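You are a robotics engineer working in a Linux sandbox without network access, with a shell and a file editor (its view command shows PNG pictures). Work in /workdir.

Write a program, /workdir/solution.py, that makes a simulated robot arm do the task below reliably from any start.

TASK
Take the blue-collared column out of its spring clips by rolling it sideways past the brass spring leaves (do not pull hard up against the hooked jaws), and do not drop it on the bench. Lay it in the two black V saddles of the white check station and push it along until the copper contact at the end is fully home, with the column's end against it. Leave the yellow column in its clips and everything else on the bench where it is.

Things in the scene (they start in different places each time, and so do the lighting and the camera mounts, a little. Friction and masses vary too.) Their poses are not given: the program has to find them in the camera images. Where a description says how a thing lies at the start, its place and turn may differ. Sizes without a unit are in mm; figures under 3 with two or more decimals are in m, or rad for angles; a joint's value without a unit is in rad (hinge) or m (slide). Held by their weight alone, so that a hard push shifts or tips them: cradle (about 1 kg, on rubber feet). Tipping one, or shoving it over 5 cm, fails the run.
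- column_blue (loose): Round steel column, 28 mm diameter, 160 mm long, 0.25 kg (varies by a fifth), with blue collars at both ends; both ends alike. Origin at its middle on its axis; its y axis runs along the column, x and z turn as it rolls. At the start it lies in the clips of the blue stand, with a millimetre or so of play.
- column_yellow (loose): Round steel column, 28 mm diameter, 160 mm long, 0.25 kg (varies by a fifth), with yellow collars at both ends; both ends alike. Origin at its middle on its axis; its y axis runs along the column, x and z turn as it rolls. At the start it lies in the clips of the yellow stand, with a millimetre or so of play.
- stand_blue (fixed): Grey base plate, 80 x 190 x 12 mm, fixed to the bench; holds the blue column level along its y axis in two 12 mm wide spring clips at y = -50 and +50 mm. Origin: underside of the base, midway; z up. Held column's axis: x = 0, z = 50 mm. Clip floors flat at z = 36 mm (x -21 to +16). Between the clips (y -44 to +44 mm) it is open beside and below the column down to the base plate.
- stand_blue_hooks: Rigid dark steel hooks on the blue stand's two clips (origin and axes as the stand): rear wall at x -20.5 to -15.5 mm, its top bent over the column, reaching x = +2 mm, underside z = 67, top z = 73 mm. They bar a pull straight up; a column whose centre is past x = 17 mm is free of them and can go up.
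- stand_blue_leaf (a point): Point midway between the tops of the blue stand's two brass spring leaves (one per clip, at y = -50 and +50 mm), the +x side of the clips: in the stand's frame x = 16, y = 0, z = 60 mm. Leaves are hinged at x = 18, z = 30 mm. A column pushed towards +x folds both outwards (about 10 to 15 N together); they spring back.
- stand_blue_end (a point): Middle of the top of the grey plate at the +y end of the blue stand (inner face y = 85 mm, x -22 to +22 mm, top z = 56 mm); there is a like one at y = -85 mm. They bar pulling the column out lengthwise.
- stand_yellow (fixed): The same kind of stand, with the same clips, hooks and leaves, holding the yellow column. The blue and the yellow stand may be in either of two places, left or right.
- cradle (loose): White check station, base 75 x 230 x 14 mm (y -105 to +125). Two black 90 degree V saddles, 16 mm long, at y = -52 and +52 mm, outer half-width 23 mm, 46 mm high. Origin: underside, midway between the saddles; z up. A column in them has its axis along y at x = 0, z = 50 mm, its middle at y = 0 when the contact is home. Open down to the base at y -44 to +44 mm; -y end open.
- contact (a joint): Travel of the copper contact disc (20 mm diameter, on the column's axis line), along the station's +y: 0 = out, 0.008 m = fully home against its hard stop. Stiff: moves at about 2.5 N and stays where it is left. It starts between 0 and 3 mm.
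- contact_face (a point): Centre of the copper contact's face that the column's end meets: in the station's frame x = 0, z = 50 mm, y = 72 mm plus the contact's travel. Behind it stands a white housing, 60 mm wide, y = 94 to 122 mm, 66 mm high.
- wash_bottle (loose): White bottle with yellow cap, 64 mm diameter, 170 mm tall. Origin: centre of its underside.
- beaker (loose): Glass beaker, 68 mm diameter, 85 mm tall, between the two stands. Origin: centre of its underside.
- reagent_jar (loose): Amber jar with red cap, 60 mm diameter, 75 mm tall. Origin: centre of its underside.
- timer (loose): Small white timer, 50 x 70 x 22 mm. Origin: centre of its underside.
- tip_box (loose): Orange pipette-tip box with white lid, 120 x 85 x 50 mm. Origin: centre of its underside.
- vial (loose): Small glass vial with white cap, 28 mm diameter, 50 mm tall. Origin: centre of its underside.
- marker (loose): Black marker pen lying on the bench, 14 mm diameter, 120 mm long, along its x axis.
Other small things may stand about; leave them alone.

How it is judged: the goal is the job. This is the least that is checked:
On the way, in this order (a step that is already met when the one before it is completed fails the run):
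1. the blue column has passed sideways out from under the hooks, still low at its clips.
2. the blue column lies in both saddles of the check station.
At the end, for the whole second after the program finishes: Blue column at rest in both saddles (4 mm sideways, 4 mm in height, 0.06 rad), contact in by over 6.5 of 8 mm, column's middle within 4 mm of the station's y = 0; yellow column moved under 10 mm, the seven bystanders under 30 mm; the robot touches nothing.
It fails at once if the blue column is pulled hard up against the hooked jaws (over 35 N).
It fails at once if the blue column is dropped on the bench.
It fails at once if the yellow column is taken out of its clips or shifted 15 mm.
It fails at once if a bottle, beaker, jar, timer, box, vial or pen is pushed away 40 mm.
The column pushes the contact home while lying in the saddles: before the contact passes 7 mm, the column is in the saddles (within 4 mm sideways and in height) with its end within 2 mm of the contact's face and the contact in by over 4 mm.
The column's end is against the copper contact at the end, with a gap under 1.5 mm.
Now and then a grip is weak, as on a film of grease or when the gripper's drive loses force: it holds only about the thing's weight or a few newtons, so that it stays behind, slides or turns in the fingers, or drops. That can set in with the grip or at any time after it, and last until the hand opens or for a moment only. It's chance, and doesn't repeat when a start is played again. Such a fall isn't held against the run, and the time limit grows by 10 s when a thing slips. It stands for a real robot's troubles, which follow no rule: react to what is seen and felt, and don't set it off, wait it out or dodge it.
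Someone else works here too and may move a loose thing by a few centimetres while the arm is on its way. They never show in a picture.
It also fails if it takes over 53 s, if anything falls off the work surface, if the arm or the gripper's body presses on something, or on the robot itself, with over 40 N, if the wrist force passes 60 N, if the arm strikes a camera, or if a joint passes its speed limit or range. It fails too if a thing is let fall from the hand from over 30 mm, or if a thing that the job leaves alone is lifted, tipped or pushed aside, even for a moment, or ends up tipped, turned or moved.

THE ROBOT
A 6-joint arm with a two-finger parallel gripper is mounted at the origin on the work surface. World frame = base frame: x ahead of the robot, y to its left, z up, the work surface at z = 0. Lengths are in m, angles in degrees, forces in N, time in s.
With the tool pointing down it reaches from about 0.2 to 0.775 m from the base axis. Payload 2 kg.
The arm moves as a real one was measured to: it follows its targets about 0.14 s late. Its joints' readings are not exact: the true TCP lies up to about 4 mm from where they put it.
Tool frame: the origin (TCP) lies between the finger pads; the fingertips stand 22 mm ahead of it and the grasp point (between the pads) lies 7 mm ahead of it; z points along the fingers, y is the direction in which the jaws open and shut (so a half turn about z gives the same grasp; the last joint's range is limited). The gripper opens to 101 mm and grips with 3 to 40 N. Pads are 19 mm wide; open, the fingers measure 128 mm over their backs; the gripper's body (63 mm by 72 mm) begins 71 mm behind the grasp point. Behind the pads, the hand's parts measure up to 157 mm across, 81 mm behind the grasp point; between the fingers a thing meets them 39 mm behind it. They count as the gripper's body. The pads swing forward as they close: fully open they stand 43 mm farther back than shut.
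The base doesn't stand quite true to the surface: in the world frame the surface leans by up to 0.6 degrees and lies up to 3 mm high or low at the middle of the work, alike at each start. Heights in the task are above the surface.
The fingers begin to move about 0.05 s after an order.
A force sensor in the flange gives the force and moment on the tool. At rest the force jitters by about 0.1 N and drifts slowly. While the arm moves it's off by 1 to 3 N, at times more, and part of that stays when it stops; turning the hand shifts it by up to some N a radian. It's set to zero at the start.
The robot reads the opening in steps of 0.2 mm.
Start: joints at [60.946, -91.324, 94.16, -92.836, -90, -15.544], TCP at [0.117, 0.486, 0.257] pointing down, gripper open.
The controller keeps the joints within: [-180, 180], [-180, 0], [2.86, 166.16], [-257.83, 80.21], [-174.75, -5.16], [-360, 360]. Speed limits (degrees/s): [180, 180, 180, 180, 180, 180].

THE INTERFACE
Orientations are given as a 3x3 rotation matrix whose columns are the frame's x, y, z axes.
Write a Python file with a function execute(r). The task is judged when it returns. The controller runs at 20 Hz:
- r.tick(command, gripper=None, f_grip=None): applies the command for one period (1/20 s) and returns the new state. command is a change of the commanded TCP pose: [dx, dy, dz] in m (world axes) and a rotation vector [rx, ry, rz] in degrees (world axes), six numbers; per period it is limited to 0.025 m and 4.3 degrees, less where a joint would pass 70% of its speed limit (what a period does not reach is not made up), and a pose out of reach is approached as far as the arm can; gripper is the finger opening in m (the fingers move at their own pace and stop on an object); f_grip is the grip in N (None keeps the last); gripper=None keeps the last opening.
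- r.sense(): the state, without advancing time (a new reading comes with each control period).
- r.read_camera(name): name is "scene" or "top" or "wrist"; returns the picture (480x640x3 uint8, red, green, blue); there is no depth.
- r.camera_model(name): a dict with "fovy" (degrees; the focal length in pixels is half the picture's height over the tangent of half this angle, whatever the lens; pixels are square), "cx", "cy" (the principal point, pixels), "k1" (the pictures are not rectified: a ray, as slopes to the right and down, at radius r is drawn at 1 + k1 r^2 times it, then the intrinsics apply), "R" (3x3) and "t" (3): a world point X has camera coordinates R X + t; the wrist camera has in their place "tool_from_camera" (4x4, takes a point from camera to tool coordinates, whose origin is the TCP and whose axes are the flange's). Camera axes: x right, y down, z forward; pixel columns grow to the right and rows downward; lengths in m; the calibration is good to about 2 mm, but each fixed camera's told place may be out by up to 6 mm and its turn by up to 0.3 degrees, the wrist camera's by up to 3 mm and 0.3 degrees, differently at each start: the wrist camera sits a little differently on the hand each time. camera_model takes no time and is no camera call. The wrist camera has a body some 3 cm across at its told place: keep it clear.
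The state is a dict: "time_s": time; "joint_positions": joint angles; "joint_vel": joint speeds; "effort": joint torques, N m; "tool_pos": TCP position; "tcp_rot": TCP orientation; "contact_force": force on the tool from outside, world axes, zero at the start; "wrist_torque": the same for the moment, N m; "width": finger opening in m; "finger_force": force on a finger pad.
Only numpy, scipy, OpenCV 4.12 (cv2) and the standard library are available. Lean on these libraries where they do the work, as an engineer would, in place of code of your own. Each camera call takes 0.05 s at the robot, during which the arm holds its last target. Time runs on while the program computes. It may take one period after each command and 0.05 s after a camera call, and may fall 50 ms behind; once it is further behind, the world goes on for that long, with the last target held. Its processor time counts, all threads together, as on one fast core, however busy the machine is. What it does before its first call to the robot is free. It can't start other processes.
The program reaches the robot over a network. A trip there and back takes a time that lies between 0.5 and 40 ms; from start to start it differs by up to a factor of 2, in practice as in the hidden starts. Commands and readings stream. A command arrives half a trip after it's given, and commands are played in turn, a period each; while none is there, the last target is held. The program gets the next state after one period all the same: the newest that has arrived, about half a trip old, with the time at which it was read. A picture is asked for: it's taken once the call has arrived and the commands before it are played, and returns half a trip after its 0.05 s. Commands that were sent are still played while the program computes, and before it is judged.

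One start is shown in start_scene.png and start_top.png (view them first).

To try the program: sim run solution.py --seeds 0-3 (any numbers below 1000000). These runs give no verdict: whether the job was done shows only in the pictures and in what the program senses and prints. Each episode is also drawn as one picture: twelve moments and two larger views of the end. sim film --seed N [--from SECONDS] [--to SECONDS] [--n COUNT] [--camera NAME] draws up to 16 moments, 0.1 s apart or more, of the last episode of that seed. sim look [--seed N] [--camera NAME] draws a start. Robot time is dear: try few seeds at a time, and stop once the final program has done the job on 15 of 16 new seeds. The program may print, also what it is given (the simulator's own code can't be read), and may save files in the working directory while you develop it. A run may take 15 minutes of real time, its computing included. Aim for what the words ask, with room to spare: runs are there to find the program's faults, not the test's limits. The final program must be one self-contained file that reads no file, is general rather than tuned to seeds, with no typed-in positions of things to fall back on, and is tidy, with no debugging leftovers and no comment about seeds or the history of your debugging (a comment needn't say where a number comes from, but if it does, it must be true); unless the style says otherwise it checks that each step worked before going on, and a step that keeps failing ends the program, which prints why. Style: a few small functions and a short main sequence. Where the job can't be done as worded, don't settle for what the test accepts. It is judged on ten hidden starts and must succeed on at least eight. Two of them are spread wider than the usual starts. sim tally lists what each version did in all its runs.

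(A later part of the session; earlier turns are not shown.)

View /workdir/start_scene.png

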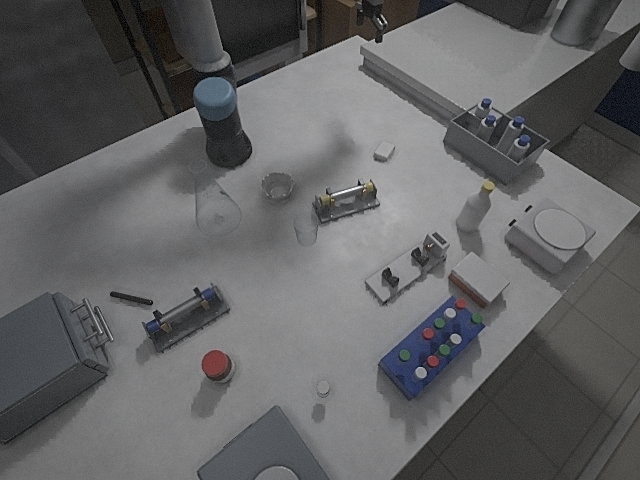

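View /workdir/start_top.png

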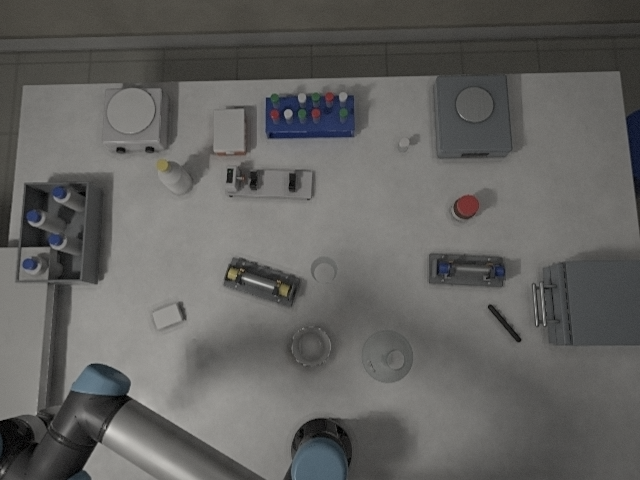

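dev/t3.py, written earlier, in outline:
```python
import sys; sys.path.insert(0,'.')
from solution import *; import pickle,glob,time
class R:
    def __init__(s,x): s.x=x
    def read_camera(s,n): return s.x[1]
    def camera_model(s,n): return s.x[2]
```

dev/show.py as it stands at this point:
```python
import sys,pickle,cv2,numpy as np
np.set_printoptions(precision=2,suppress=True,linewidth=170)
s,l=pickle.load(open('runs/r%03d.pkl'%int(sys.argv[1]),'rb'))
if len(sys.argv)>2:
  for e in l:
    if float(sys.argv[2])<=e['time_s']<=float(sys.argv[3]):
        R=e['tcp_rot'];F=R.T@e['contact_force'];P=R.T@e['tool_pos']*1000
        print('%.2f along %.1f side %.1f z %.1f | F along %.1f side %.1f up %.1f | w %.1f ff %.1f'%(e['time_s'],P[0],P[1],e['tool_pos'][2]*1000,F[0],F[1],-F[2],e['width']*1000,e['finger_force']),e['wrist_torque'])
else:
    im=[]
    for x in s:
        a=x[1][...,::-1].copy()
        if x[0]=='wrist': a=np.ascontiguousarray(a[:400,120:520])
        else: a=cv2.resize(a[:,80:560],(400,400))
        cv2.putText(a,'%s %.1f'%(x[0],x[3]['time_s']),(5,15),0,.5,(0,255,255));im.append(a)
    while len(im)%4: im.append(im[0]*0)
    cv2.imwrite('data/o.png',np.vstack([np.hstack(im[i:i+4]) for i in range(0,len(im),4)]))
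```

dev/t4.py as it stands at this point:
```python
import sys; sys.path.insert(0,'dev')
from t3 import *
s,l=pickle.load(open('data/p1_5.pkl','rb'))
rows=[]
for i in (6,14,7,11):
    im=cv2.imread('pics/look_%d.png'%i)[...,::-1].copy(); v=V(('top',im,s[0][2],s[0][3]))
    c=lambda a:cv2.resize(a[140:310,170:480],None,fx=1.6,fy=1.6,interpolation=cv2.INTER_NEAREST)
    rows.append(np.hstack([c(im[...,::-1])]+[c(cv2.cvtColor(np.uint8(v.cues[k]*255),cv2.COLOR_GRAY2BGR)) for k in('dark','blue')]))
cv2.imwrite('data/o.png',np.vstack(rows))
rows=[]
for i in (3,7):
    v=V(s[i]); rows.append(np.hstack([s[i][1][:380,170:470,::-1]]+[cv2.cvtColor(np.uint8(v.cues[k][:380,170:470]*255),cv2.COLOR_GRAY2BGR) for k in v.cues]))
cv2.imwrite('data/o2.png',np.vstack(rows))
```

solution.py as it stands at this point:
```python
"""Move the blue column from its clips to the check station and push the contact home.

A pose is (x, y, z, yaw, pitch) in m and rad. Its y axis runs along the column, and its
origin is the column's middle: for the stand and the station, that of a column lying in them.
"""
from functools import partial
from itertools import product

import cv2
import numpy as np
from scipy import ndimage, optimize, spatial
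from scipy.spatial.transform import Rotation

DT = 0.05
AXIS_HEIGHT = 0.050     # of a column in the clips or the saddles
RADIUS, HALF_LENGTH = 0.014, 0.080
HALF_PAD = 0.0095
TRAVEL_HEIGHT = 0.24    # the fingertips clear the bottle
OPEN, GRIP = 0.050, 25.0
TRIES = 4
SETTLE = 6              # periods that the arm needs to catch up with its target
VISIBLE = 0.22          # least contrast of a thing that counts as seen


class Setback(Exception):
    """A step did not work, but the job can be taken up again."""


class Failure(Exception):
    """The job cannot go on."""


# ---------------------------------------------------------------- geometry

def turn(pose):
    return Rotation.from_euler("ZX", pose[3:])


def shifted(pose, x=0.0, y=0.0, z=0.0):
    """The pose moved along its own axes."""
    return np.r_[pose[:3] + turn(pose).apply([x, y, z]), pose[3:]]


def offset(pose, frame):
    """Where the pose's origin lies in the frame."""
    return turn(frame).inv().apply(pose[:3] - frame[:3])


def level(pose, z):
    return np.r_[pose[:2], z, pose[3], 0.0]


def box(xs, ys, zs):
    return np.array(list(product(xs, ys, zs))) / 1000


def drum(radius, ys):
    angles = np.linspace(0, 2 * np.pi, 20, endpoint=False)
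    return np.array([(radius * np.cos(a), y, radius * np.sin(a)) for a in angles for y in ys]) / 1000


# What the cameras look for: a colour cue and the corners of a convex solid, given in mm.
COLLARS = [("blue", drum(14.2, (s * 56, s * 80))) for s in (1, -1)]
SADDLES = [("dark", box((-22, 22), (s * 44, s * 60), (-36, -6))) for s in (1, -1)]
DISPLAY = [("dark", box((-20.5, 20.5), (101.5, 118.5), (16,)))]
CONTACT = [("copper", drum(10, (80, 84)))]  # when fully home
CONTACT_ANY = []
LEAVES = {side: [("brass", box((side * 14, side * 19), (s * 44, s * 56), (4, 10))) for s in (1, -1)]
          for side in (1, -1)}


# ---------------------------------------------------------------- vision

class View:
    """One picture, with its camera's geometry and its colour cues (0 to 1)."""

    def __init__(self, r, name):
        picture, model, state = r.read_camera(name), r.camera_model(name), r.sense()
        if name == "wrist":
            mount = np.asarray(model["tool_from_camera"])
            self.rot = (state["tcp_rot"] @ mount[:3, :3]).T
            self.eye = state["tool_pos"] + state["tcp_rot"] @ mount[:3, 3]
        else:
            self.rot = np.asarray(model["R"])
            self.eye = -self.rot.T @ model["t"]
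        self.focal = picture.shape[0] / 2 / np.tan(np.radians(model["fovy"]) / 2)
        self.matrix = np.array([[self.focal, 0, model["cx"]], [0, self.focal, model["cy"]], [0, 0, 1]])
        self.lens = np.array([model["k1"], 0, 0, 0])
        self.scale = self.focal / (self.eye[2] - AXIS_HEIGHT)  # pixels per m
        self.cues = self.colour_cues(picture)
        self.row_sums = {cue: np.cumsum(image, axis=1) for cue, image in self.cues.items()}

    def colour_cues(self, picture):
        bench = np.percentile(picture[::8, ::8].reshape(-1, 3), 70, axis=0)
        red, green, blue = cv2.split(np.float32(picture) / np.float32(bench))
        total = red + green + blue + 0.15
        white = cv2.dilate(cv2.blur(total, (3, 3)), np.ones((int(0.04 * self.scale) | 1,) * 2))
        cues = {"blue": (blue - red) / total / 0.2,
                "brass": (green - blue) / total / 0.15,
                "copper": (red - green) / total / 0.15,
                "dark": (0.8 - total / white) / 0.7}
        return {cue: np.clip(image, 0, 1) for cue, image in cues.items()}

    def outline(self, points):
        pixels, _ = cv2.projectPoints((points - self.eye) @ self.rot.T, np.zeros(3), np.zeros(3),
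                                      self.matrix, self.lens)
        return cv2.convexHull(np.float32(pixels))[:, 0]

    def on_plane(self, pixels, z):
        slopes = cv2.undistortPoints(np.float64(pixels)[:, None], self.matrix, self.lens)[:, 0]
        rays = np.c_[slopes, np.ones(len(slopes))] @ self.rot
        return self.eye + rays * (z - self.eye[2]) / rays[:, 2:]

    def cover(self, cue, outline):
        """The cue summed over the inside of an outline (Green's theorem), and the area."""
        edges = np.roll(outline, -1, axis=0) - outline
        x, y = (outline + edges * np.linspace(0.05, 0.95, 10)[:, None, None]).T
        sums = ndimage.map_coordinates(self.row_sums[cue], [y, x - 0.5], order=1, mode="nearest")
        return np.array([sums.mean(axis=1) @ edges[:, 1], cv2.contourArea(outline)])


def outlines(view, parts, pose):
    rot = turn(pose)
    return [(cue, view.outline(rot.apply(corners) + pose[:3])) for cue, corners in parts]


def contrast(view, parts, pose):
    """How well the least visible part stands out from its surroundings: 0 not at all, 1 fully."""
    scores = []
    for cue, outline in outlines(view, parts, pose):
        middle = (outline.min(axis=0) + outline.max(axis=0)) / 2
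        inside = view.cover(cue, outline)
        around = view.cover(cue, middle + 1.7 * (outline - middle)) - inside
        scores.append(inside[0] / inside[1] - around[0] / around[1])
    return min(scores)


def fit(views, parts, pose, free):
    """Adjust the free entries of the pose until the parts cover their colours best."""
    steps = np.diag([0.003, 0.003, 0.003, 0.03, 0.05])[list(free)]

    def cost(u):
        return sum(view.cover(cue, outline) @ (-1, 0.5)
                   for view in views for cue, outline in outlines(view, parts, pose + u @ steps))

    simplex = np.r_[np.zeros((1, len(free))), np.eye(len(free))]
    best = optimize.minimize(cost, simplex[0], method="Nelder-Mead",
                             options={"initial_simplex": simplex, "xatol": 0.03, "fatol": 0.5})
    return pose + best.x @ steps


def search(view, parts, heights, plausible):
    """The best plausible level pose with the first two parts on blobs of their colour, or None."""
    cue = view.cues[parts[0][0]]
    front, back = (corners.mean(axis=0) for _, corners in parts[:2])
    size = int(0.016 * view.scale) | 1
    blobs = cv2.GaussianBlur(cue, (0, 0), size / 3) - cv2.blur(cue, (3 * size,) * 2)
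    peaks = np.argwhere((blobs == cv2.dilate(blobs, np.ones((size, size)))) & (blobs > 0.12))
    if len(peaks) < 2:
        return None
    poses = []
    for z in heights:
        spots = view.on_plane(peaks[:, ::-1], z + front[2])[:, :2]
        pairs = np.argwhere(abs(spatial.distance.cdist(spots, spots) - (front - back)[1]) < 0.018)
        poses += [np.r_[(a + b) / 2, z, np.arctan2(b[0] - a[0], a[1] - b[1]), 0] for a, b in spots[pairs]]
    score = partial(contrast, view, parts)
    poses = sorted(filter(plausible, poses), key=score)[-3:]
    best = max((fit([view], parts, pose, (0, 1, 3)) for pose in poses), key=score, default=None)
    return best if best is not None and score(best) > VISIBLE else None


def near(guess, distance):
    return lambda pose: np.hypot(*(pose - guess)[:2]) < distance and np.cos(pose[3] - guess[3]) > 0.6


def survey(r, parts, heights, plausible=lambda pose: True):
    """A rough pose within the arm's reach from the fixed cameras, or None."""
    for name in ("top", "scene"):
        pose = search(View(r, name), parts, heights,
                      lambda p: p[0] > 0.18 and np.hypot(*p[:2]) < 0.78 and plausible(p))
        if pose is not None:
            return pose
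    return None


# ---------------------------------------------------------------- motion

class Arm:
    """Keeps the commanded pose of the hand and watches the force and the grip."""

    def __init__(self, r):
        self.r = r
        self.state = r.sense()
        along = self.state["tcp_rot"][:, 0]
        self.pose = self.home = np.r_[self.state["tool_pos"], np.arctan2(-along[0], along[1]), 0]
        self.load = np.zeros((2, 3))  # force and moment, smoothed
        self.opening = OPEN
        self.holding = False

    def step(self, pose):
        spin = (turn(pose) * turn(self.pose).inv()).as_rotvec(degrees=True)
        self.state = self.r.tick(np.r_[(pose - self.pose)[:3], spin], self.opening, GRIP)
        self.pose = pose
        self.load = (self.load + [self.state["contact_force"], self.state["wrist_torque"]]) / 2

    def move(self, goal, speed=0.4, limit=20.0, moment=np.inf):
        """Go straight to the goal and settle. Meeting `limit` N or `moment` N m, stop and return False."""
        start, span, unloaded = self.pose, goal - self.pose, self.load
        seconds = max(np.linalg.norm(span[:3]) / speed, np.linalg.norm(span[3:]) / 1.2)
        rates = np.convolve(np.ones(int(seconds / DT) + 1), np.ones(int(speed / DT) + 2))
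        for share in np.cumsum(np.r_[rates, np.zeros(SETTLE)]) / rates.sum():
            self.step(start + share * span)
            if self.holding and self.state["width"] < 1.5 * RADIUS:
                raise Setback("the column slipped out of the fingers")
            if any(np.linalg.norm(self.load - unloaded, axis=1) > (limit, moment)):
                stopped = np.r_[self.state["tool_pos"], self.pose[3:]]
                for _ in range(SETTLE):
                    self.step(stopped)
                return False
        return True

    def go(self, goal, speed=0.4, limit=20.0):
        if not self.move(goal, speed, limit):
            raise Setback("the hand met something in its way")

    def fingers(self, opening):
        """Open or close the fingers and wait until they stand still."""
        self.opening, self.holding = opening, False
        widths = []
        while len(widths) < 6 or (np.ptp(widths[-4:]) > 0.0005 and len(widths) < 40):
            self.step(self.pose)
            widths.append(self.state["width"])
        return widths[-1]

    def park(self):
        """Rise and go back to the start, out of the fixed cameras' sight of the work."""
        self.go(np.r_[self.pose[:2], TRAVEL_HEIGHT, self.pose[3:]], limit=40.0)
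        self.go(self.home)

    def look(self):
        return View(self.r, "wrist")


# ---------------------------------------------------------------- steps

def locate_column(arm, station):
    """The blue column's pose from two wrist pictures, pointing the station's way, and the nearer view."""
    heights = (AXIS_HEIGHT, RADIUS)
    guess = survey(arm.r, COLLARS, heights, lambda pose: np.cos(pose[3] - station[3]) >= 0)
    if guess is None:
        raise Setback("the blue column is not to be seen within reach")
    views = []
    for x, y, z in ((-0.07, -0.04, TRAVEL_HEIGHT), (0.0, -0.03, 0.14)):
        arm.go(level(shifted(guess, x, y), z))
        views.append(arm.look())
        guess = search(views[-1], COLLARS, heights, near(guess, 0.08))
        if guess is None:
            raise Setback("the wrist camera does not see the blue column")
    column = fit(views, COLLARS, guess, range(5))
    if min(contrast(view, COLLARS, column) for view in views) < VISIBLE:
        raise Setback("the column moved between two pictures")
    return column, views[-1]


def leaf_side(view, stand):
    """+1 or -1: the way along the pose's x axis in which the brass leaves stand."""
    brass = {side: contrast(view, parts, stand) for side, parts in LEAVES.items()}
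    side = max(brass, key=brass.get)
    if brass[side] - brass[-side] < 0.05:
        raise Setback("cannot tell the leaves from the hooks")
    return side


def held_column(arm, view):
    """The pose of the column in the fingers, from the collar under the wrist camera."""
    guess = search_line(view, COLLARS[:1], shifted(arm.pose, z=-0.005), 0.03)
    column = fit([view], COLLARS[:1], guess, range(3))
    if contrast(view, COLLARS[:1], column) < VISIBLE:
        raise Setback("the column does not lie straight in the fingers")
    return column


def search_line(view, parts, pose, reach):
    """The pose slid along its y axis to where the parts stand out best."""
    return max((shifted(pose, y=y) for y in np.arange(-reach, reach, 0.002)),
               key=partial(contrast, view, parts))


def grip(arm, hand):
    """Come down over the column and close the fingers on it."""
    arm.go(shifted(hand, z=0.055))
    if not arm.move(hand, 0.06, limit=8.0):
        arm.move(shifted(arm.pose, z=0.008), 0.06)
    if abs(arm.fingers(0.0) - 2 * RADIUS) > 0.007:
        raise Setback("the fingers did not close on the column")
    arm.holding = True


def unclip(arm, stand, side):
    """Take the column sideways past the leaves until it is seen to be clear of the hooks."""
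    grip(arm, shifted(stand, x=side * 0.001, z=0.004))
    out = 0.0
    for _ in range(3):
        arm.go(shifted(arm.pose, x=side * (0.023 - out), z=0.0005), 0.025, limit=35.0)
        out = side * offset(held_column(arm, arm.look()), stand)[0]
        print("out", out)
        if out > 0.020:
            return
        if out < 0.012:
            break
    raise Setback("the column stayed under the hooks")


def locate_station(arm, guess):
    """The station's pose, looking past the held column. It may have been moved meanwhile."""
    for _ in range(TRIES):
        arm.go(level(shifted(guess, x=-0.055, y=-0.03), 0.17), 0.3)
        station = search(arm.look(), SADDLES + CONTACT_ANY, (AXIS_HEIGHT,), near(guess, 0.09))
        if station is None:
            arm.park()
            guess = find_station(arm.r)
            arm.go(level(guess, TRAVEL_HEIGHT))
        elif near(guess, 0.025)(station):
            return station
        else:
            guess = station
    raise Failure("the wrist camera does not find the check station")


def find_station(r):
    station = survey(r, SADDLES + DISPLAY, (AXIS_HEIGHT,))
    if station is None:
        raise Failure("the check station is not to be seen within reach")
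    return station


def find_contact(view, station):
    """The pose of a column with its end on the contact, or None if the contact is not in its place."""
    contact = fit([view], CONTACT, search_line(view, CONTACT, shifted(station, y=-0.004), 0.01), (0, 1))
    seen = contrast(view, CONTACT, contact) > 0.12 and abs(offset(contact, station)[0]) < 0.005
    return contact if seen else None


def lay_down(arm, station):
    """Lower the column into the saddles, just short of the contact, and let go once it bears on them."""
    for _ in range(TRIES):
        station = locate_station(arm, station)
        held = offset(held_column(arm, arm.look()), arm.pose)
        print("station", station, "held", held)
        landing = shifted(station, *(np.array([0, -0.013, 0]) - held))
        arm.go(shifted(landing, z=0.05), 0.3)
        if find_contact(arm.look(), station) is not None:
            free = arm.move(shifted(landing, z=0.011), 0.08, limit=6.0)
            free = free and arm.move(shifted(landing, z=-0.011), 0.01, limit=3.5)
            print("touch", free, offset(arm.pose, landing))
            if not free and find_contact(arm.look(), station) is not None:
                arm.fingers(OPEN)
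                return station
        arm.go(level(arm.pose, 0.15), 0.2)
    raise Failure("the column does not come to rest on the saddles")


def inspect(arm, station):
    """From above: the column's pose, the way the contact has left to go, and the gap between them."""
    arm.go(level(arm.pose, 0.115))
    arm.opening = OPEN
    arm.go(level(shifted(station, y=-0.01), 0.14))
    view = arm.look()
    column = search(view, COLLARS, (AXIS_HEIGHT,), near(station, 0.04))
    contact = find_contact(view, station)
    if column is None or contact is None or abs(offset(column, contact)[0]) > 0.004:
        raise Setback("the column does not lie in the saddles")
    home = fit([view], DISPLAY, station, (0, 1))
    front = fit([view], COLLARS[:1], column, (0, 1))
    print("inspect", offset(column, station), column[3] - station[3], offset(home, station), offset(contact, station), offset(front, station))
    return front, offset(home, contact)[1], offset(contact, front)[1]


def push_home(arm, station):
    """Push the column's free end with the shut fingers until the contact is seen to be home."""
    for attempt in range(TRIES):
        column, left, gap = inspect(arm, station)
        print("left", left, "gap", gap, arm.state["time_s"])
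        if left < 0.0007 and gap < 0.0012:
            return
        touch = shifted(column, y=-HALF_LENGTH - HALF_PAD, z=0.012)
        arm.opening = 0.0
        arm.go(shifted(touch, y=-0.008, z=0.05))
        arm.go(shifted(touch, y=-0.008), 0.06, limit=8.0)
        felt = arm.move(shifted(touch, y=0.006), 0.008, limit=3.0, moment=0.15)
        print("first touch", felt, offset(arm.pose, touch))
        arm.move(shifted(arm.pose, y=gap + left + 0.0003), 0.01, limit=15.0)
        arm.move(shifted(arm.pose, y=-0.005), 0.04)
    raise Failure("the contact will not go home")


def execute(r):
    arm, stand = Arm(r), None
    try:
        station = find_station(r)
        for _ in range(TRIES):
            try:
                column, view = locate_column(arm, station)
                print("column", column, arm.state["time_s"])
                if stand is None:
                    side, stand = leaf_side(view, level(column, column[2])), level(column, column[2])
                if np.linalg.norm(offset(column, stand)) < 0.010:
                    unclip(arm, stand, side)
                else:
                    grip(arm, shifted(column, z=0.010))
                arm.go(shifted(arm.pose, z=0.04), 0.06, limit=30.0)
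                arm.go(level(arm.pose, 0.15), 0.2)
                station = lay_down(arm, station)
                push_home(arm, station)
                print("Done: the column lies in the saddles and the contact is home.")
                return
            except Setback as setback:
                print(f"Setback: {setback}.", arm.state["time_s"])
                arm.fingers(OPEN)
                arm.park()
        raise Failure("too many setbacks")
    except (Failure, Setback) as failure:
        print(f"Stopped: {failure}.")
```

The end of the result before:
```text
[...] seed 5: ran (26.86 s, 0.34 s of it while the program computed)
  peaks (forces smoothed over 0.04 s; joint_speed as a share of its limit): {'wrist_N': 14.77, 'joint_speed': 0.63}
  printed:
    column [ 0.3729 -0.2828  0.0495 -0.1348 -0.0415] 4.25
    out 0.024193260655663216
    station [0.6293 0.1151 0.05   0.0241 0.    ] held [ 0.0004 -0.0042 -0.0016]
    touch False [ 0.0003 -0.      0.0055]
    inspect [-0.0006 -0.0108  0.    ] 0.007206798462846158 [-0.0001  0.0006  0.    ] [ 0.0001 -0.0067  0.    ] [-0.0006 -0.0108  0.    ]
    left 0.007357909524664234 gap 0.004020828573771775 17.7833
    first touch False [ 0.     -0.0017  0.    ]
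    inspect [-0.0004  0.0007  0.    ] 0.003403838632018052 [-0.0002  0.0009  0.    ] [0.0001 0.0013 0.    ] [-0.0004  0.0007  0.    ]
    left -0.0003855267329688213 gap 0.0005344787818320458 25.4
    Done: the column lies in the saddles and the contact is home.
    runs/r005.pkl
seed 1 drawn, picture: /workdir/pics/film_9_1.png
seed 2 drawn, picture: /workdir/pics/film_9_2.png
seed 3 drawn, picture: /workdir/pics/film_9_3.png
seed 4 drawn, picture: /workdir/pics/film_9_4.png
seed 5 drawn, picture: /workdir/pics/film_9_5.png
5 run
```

```bash
cd /workdir; python3 dev/show.py 4; python3 dev/show.py 4 5.8 10 | awk 'NR%3==0'; cat > dev/push.py <<'E'
import sys,pickle,numpy as np,cv2
ims=[]
for k in sys.argv[1:]:
    s,l=pickle.load(open('runs/r%03d.pkl'%int(k),'rb'))
    e=[x for x in l if x['width']<.002 and x['tool_pos'][2]<.075]
    P=np.array([x['tcp_rot'][:,0]@(x['tool_pos']-e[0]['tool_pos']) for x in e])*1000
    F=np.array([-x['tcp_rot'][:,0]@x['contact_force'] for x in e]);M=np.array([-x['tcp_rot'][:,1]@x['wrist_torque'] for x in e])
    im=np.full((260,420,3),255,np.uint8)
    for f in range(0,8): cv2.line(im,(0,230-30*f),(420,230-30*f),(220,220,220))
    for x in range(0,40,2): cv2.line(im,(10+12*x,0),(10+12*x,260),(220,220,220))
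    for y,c in ((F-F[8:14].mean(),(255,0,0)),(abs(M-M[8:14].mean())/.3,(0,0,255))): cv2.polylines(im,[np.int32(np.c_[10+12*P,230-30*y])],False,c)
    cv2.putText(im,k,(5,20),0,.6,(0,0,0));ims.append(im)
while len(ims)%3: ims.append(ims[0]*0)
cv2.imwrite('data/o2.png',np.vstack([np.hstack(ims[i:i+3]) for i in range(0,len(ims),3)]))
E
python3 dev/push.py 0 1 2 3 4 5
```

View /workdir/data/o.png

View /workdir/data/o2.png

```text
5.92 along 296.6 side 485.9 z 51.1 | F along 0.3 side 0.2 up -0.1 | w 47.0 ff 0.0 [ 0.01 -0.01  0.  ]
6.08 along 296.6 side 485.9 z 51.1 | F along 0.4 side 3.0 up 0.2 | w 28.0 ff 1.6 [-0.25 -0.99 -0.  ]
6.22 along 296.7 side 486.1 z 51.3 | F along 0.4 side -0.3 up 2.9 | w 27.2 ff 21.9 [-0.    0.13  0.  ]
6.38 along 296.6 side 486.1 z 51.3 | F along -0.1 side -1.6 up 3.2 | w 27.2 ff 21.9 [0.02 0.49 0.01]
6.53 along 296.7 side 487.9 z 51.3 | F along 0.2 side -3.2 up 4.0 | w 27.2 ff 22.0 [ 0.24  1.04 -0.  ]
6.67 along 296.7 side 491.1 z 51.3 | F along -0.3 side -5.5 up 5.1 | w 27.2 ff 22.1 [0.38 1.73 0.  ]
6.83 along 296.6 side 494.4 z 51.3 | F along 0.3 side -8.4 up 6.5 | w 27.2 ff 22.3 [0.6  2.55 0.  ]
6.97 along 296.6 side 497.7 z 51.3 | F along -0.3 side -10.1 up 7.6 | w 27.2 ff 22.5 [0.8  3.28 0.01]
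7.12 along 296.6 side 501.2 z 51.4 | F along -0.2 side -12.0 up 7.7 | w 27.2 ff 22.6 [ 0.95  3.73 -0.  ]
7.28 along 296.6 side 504.8 z 51.4 | F along 0.2 side -12.0 up 8.1 | w 27.2 ff 22.5 [ 0.94  3.63 -0.  ]
7.42 along 296.7 side 507.6 z 51.6 | F along 0.4 side -10.8 up 8.8 | w 27.2 ff 22.6 [ 0.85  3.23 -0.01]
7.58 along 296.7 side 508.0 z 51.7 | F along 0.4 side -10.9 up 8.5 | w 27.2 ff 22.6 [0.87 3.26 0.01]
7.79 along 296.7 side 508.6 z 51.8 | F along 0.4 side -10.1 up 8.7 | w 27.2 ff 22.6 [ 0.81  3.16 -0.  ]
7.94 along 296.7 side 511.1 z 52.2 | F along 1.0 side -9.1 up 8.7 | w 27.2 ff 22.5 [ 0.72  2.69 -0.  ]
8.09 along 296.7 side 512.0 z 52.3 | F along 0.8 side -8.9 up 8.2 | w 27.2 ff 22.5 [ 0.76  2.66 -0.  ]
8.30 along 296.7 side 512.0 z 52.4 | F along 1.2 side -8.5 up 8.0 | w 27.2 ff 22.5 [ 0.74  2.53 -0.01]
8.45 along 296.6 side 511.6 z 55.7 | F along 0.8 side -8.9 up -1.4 | w 27.0 ff 22.4 [ 0.75  2.48 -0.01]
8.60 along 296.5 side 511.8 z 63.3 | F along -0.4 side -5.0 up -0.5 | w 27.0 ff 22.5 [0.38 1.46 0.01]
8.75 along 296.6 side 512.3 z 72.0 | F along 0.4 side -2.2 up 0.3 | w 27.0 ff 22.6 [ 0.17  0.69 -0.01]
8.90 along 296.6 side 512.4 z 80.5 | F along 1.2 side 0.4 up -2.4 | w 27.0 ff 22.6 [ 0.   -0.01  0.  ]
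9.05 along 296.6 side 512.5 z 88.4 | F along 0.3 side -0.6 up -1.7 | w 27.0 ff 22.6 [ 0.    0.   -0.01]
9.20 along 296.6 side 512.5 z 91.5 | F along 0.6 side -0.2 up -1.8 | w 27.0 ff 22.6 [ 0.02  0.   -0.  ]
9.35 along 296.6 side 512.4 z 91.9 | F along 0.3 side -0.2 up -2.1 | w 27.0 ff 22.6 [ 0.01 -0.01  0.  ]
9.50 along 296.5 side 512.2 z 95.0 | F along 0.1 side 0.2 up -3.2 | w 27.0 ff 22.6 [ 0.01 -0.01  0.01]
9.65 along 296.5 side 512.2 z 109.7 | F along -0.3 side 0.5 up -2.7 | w 27.0 ff 22.6 [ 0.01 -0.01  0.01]
9.80 along 296.7 side 512.7 z 132.6 | F along -0.9 side 1.1 up -1.0 | w 27.0 ff 22.6 [-0.   -0.02  0.  ]
9.95 along 296.7 side 512.8 z 146.4 | F along -0.5 side 0.1 up -1.8 | w 27.0 ff 22.6 [ 0.01 -0.    0.  ]
```

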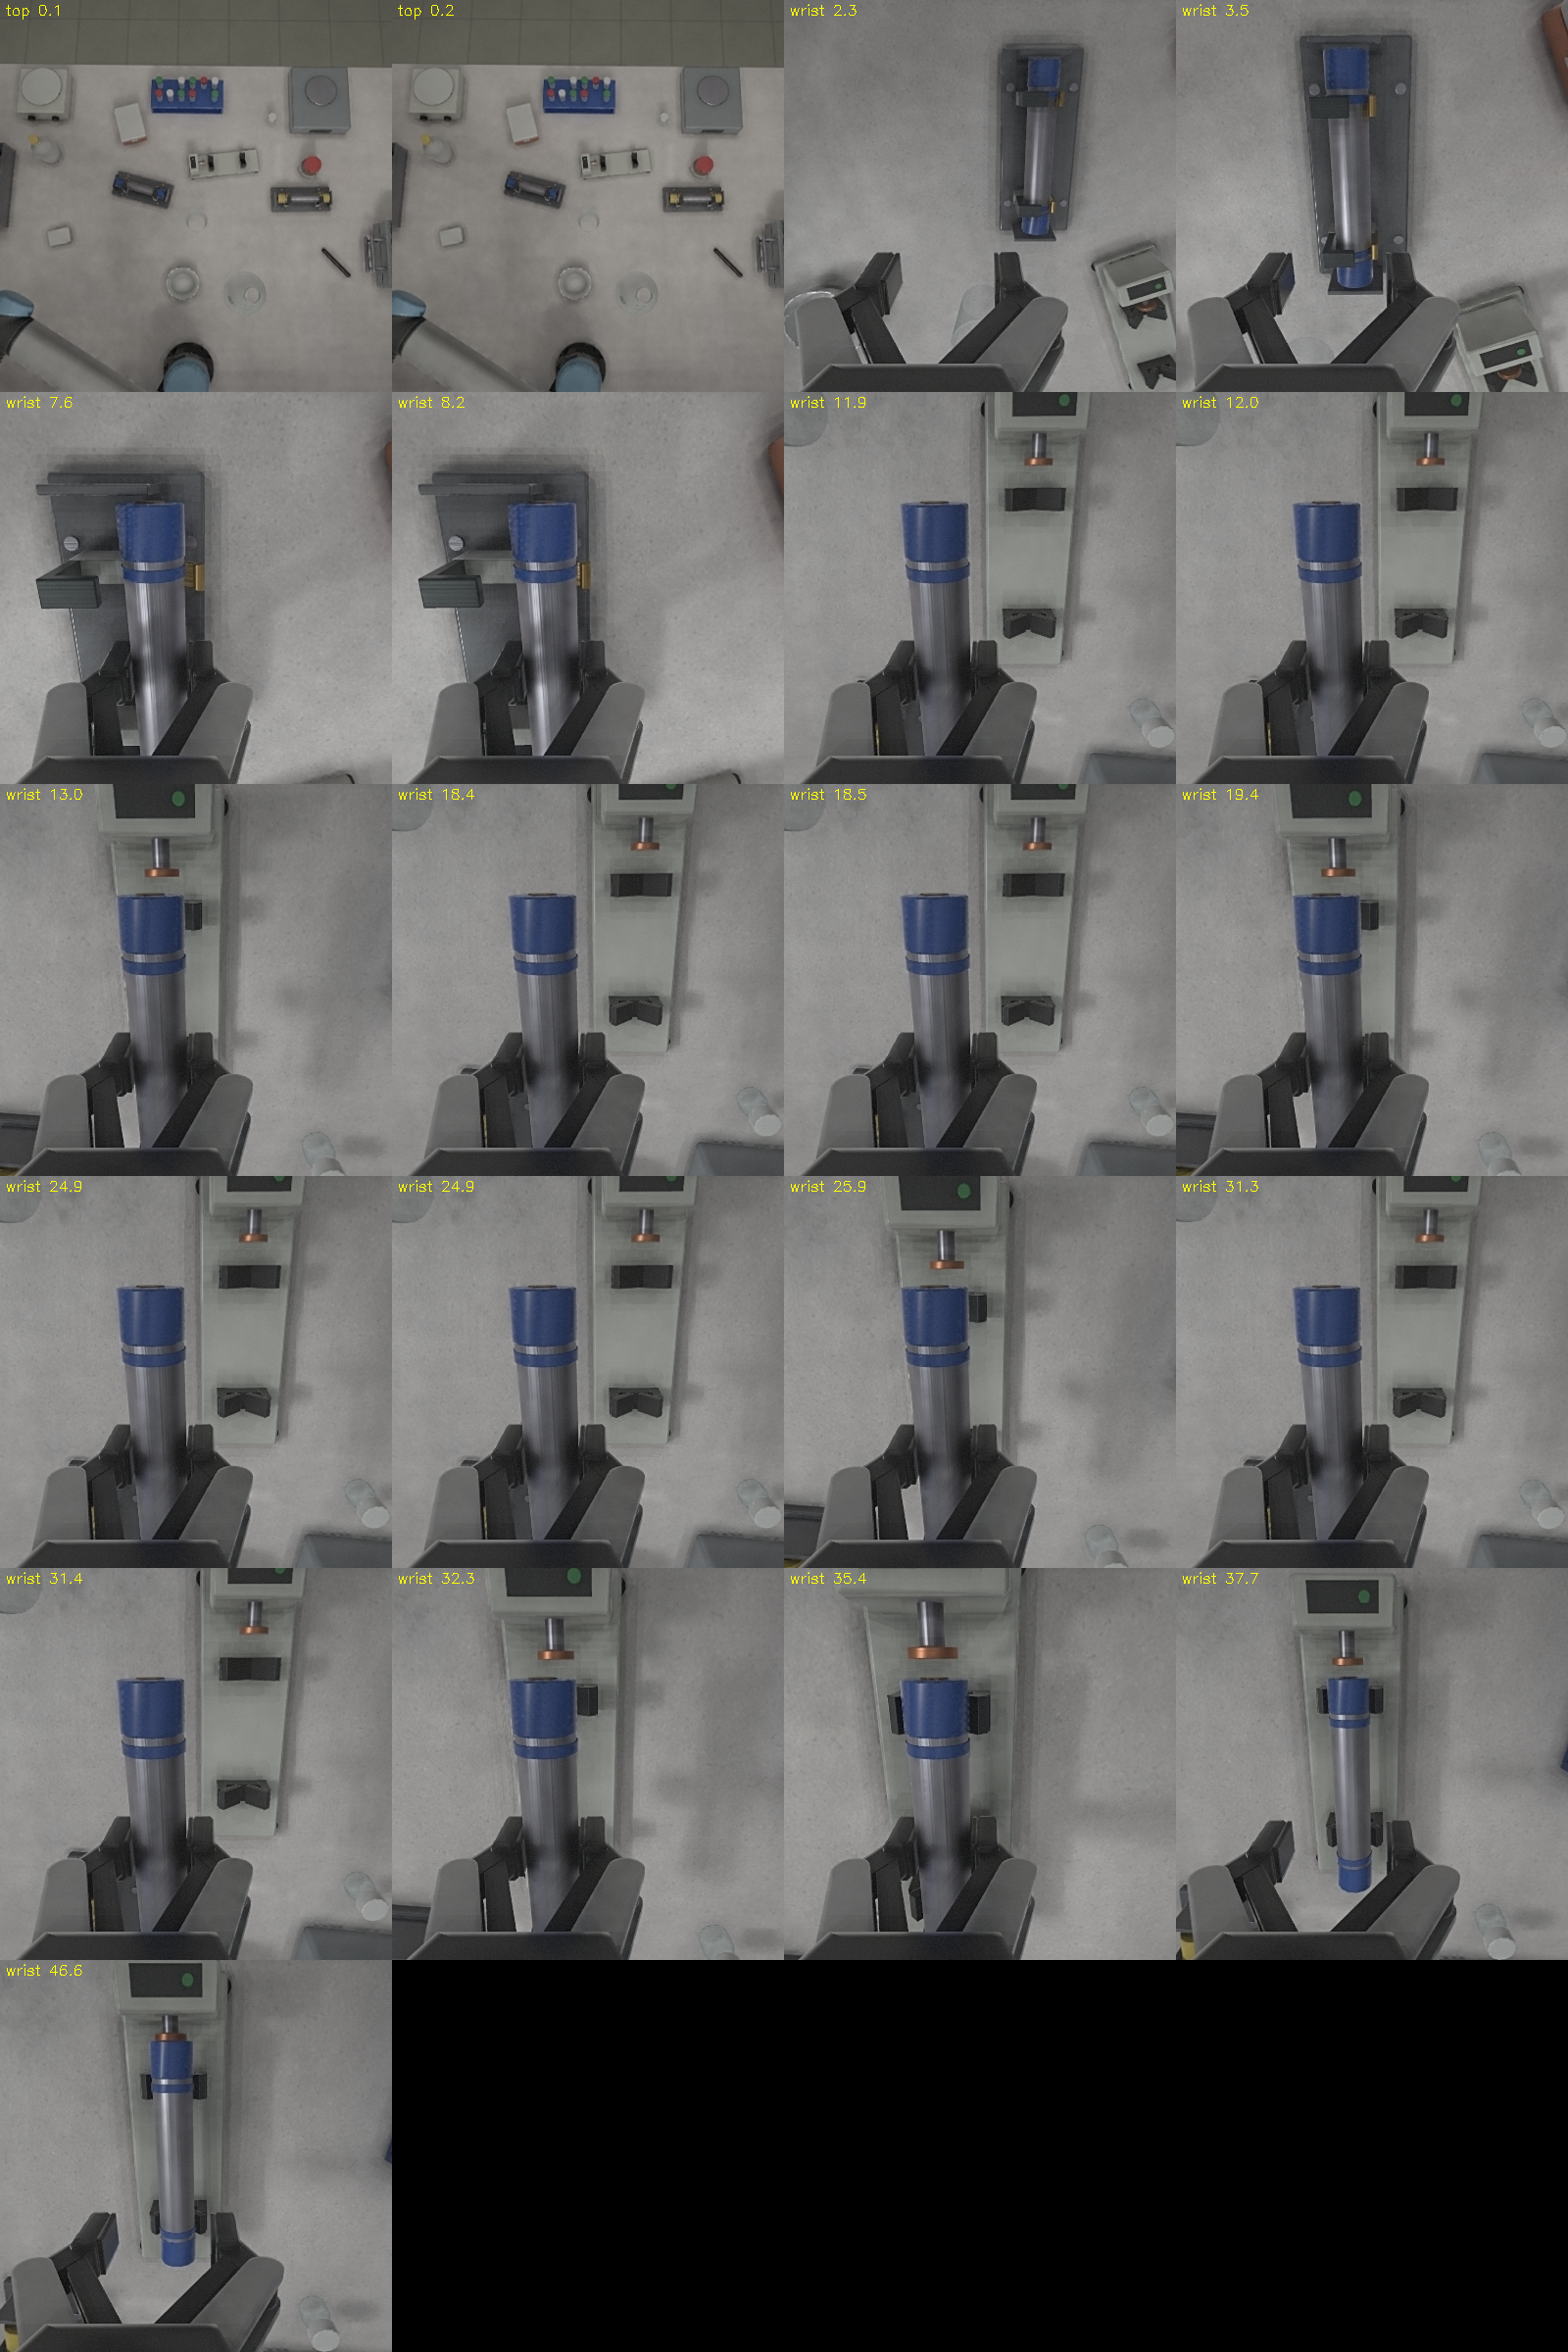

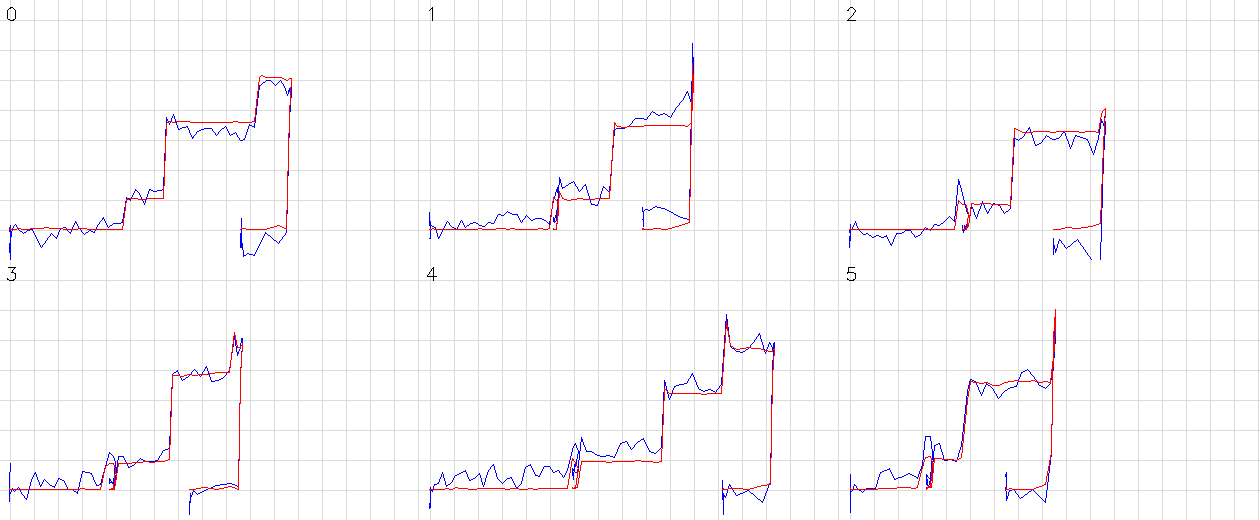

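```bash
cd /workdir; cat > dev/t5.py <<'E'
import sys; sys.path.insert(0,'dev')
from t3 import *
rows=[]
for k,i in ((4,6),(4,-2),(1,6),(2,6),(3,6),(5,6)):
    s,l=pickle.load(open('runs/r%03d.pkl'%k,'rb'));x=s[i];v=V(x)
    p=x[1];bench=np.percentile(p[::8,::8].reshape(-1,3),70,axis=0);r,g,b=cv2.split(np.float32(p)/np.float32(bench));c=(b-r)/(r+g+b+.15)
    print(bench,p[140,275],c[140,240:320:4],c[100:210:4,280])
    z=lambda a:cv2.resize(a[70:230,220:340],None,fx=2,fy=2,interpolation=cv2.INTER_NEAREST)
    rows.append(np.vstack([z(p[...,::-1]),z(cv2.cvtColor(np.uint8(v.cues['blue']*255),8))]))
cv2.imwrite('data/o.png',np.hstack(rows))
E
python3 dev/t5.py
```

View /workdir/data/o.png

```text
[139. 138. 137.] [ 58  71 106] [ 0.0363  0.1563  0.2245  0.2046  0.138   0.1371  0.1886  0.2223  0.214   0.1868  0.2089  0.2192  0.2278  0.2345  0.2206  0.2056  0.1641  0.024
  0.002  -0.0006] [-0.0001 -0.     -0.0024 -0.0101  0.1747  0.1955  0.2029  0.2133  0.2013  0.2063  0.2089  0.2116  0.2115  0.2054  0.2142  0.2135  0.2135  0.2054
  0.169   0.0363  0.0476  0.168   0.198   0.1733  0.0505  0.0203  0.0203  0.0235]
[135. 134. 133.] [69 75 94] [-0.0004 -0.0003 -0.0011 -0.0003 -0.0008 -0.0016  0.0009  0.0045  0.0629  0.12    0.2192  0.1564  0.1621  0.2247  0.2052  0.2231  0.2319  0.2186
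  0.1613  0.1012] [-0.0251 -0.0016  0.0015  0.0775  0.2004  0.206   0.2103  0.2028  0.196   0.2247  0.2192  0.219   0.1203  0.0453  0.187   0.1692  0.0362  0.0172
  0.0144  0.0145  0.0144  0.0111  0.0077  0.0108  0.0077  0.0077  0.0075  0.0074]
[136. 137. 134.] [ 45  61 107] [0.0026 0.0131 0.1371 0.2414 0.2679 0.2714 0.253  0.2469 0.2626 0.2472 0.2678 0.2646 0.2561 0.2659 0.2714 0.2732 0.2414 0.1653 0.0132 0.0001] [ 0.0002  0.0003  0.     -0.0124 -0.0288  0.2076  0.2678  0.2711  0.2645  0.2582  0.2678  0.2614  0.2645  0.2582  0.2626  0.2593  0.248   0.2531
  0.2497  0.0697  0.0224  0.1329  0.2659  0.2438  0.0969  0.0084  0.0086  0.0084]
[141. 144. 142.] [ 66  82 126] [ 0.1223  0.2073  0.2163  0.2239  0.215   0.217   0.2082  0.2038  0.2052  0.1934  0.1848  0.1827  0.1858  0.1695  0.1498  0.1272  0.0601  0.0039
  0.     -0.    ] [-0.0002  0.0017  0.0018 -0.0023  0.048   0.1759  0.1764  0.1712  0.1774  0.1842  0.1848  0.1848  0.185   0.1889  0.1909  0.1958  0.1972  0.2016
  0.1922  0.0629  0.0308  0.1576  0.2128  0.2125  0.1238  0.0193  0.0165  0.0172]
[138. 139. 133.] [ 56  74 122] [0.0184 0.052  0.2358 0.291  0.2726 0.2875 0.2466 0.2167 0.2327 0.2605 0.2597 0.2737 0.2782 0.3041 0.3136 0.3276 0.2743 0.07   0.0069 0.0017] [ 0.0009  0.0007  0.0029  0.0009 -0.0184  0.0927  0.2651  0.2624  0.2569  0.2596  0.2597  0.2526  0.2624  0.257   0.2597  0.2651  0.2597  0.2624
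  0.2633  0.2028  0.0367  0.0647  0.2297  0.2662  0.2195  0.0412  0.0181  0.0183]
[138. 142. 137.] [ 52  71 122] [-0.0019  0.0106  0.1423  0.302   0.297   0.297   0.2935  0.2592  0.2727  0.2583  0.2594  0.2557  0.2527  0.2703  0.2953  0.292   0.2818  0.1666
  0.0145 -0.0031] [-0.0021 -0.004  -0.0042 -0.0063 -0.0389  0.1139  0.2565  0.2593  0.2623  0.2725  0.2594  0.2623  0.2623  0.2547  0.2747  0.2813  0.2779  0.2665
  0.2636  0.1958  0.0295  0.1068  0.2547  0.273   0.2078  0.0289  0.017   0.0127]
```

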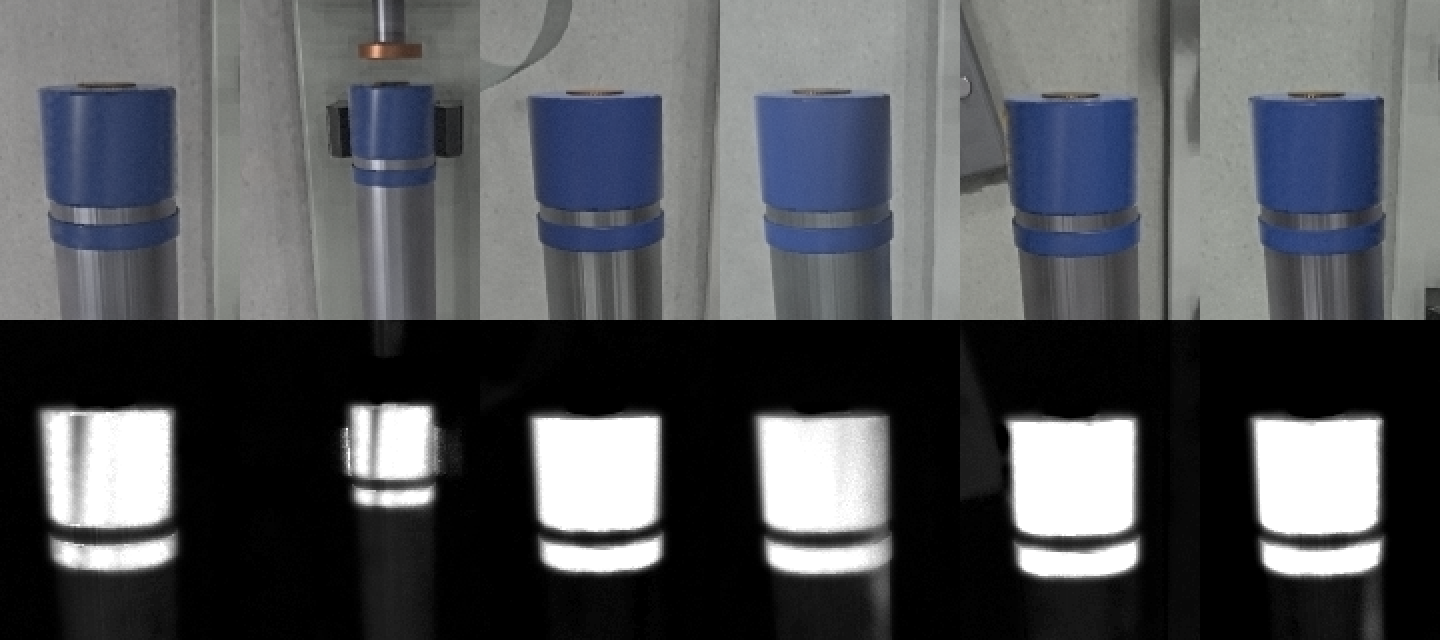

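```bash
cd /workdir; cat > dev/t6.py <<'E'
import sys; sys.path.insert(0,'dev')
from t3 import *
import solution as S
class A: pass
def armof(x):
    a=A();al=x[3]['tcp_rot'][:,0];a.pose=np.r_[x[3]['tool_pos'],np.arctan2(-al[0],al[1]),0];return a
runs=[pickle.load(open('runs/r%03d.pkl'%k,'rb'))[0] for k in range(6)]
for rad,lo in ((14.2,48),(14.8,48),(14.8,47)):
  S.COLLARS[:]=[("blue", drum(rad, (s * lo, s * 80))) for s in (1, -1)]
  print(rad,lo)
  for s in runs:
    held=[x for x in s if x[0]=='wrist' and x[3]['width']<.03]
    H=np.array([offset(S.held_column(armof(x),V(x)),armof(x).pose) for x in held])*1000
    vs=[V(s[2]),V(s[3])];g=search(vs[1],S.COLLARS,(.05,),lambda p:np.cos(p[3])>0)
    c=fit(vs,S.COLLARS,g,range(5));c4=fit(vs,S.COLLARS,g,range(4))
    print(H.mean(0).round(1),np.ptp(H,axis=0).round(1),'tcpz',round(held[0][3]['tool_pos'][2]*1000,1),g[3].round(3),c,c4,[round(contrast(v,S.COLLARS,c),2) for v in vs])
E
python3 dev/t6.py
```

```text
14.2 48
Traceback (most recent call last):
  File "/workdir/dev/t6.py", line 15, in <module>
    c=fit(vs,S.COLLARS,g,range(5));c4=fit(vs,S.COLLARS,g,range(4))
  File "/workdir/solution.py", line 147, in fit
    best = optimize.minimize(cost, simplex[0], method="Nelder-Mead",
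  File "/workdir/solution.py", line 143, in cost
    return sum(view.cover(cue, outline) @ (-1, 0.5)
  File "/workdir/solution.py", line 144, in <genexpr>
    for view in views for cue, outline in outlines(view, parts, pose + u @ steps))
                                                                ~~~~~^~~~~~~~~~~
TypeError: unsupported operand type(s) for +: 'NoneType' and 'float'
```

```bash
cd /workdir; sed -i 's/size = int(0.016 \* view.scale) | 1/size = int(np.ptp(parts[0][1][:, 1]) * view.scale) | 1/; s/\[1\]) < 0.018)/[1]) < 0.022)/' solution.py; python3 dev/t6.py
```

```text
14.2 48
[-1.3  0.1 -9. ] [0.6 0.6 7.5] tcpz 56.6 -0.299 [ 0.4224  0.2405  0.0532 -0.2954 -0.0821] [ 0.4223  0.2403  0.055  -0.2976  0.    ] [np.float64(0.46), np.float64(0.47)]
[ -1.5  -0.7 -15.5] [ 2.6  3.  16.3] tcpz 58.9 -0.251 [ 0.4925  0.1786  0.0515 -0.2613 -0.0656] [ 0.4927  0.1791  0.0548 -0.2523  0.    ] [np.float64(0.54), np.float64(0.51)]
[ -5.   -2.4 -15.9] [0.8 1.2 6.2] tcpz 55.5 0.265 [ 0.5303 -0.2202  0.05    0.2628 -0.0801] [ 0.5302 -0.2201  0.053   0.2642  0.    ] [np.float64(0.46), np.float64(0.49)]
[ -2.1  -2.1 -13.4] [1.3 1.1 4.8] tcpz 56.5 0.038 [ 0.528  -0.3358  0.0514  0.0342 -0.0624] [ 0.5281 -0.3362  0.0535  0.0322  0.    ] [np.float64(0.53), np.float64(0.51)]
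[ -2.9  -0.  -12. ] [0.3 0.5 2.4] tcpz 51.7 -0.267 [ 0.5453  0.1619  0.047  -0.2607 -0.0766] [ 0.5452  0.1623  0.0513 -0.2632  0.    ] [np.float64(0.37), np.float64(0.4)]
[ -1.5  -3.1 -16.1] [2.  1.8 8.7] tcpz 54.1 -0.143 [ 0.3726 -0.2833  0.0481 -0.1393 -0.0497] [ 0.3726 -0.2838  0.0498 -0.1376  0.    ] [np.float64(0.5), np.float64(0.5)]
14.8 48
[ -2.1  -0.8 -14.7] [1.  1.9 6. ] tcpz 56.6 -0.297 [ 0.4223  0.2408  0.0522 -0.3005 -0.1069] [ 0.422   0.2395  0.053  -0.3002  0.    ] [np.float64(0.46), np.float64(0.46)]
[ -2.2  -2.5 -20.1] [1.2 1.9 5.9] tcpz 58.9 -0.256 [ 0.4925  0.1786  0.0497 -0.2617 -0.0853] [ 0.4925  0.1786  0.0529 -0.2586  0.    ] [np.float64(0.52), np.float64(0.5)]
[ -5.7  -3.2 -20.9] [0.4 1.4 3.4] tcpz 55.5 0.268 [ 0.5303 -0.2202  0.0487  0.2616 -0.0945] [ 0.5302 -0.22    0.0513  0.2654  0.    ] [np.float64(0.44), np.float64(0.48)]
[ -3.   -3.4 -19.4] [0.9 2.3 5. ] tcpz 56.5 0.039 [ 0.5277 -0.3358  0.05    0.0345 -0.0886] [ 0.5279 -0.3358  0.0521  0.036   0.    ] [np.float64(0.52), np.float64(0.5)]
[ -3.2  -0.4 -14.4] [1.2 2.1 9. ] tcpz 51.7 -0.26 [ 0.5453  0.1619  0.0456 -0.2602 -0.0826] [ 0.5454  0.1621  0.0504 -0.2592  0.    ] [np.float64(0.36), np.float64(0.38)]
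[ -2.2  -3.  -21.1] [2.2 2.3 8.6] tcpz 54.1 -0.142 [ 0.3727 -0.2838  0.0467 -0.1432 -0.0577] [ 0.3727 -0.2834  0.0497 -0.139   0.    ] [np.float64(0.5), np.float64(0.49)]
14.8 47
[ -2.5  -0.4 -17. ] [0.8 0.2 1.9] tcpz 56.6 -0.299 [ 0.422   0.2402  0.0532 -0.298  -0.0536] [ 0.4219  0.2398  0.0541 -0.2994  0.    ] [np.float64(0.45), np.float64(0.45)]
[ -2.9  -3.  -24.9] [1.3 1.8 5.3] tcpz 58.9 -0.259 [ 0.4927  0.1786  0.049  -0.2593 -0.0542] [ 0.4924  0.1785  0.0518 -0.2579  0.    ] [np.float64(0.48), np.float64(0.49)]
[ -5.7  -2.2 -21. ] [ 1.7  4.8 13.9] tcpz 55.5 0.268 [ 0.5303 -0.2199  0.0479  0.2656 -0.0778] [ 0.5302 -0.22    0.0515  0.268   0.    ] [np.float64(0.41), np.float64(0.46)]
[ -3.3  -1.8 -21.4] [ 2.2  4.2 17.3] tcpz 56.5 0.037 [ 0.5278 -0.3355  0.0486  0.0354 -0.0981] [ 0.5278 -0.3359  0.0512  0.0369  0.    ] [np.float64(0.5), np.float64(0.47)]
[ -3.5  -0.2 -16.4] [ 1.7  1.2 13.4] tcpz 51.7 -0.257 [ 0.5455  0.1627  0.0458 -0.2598 -0.1168] [ 0.5449  0.1616  0.0489 -0.2632  0.    ] [np.float64(0.35), np.float64(0.38)]
[ -2.2  -2.4 -20.6] [1.7 1.2 5.5] tcpz 54.1 -0.141 [ 0.3726 -0.2836  0.0484 -0.1433 -0.0795] [ 0.3727 -0.2839  0.0488 -0.1414  0.    ] [np.float64(0.51), np.float64(0.47)]
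```

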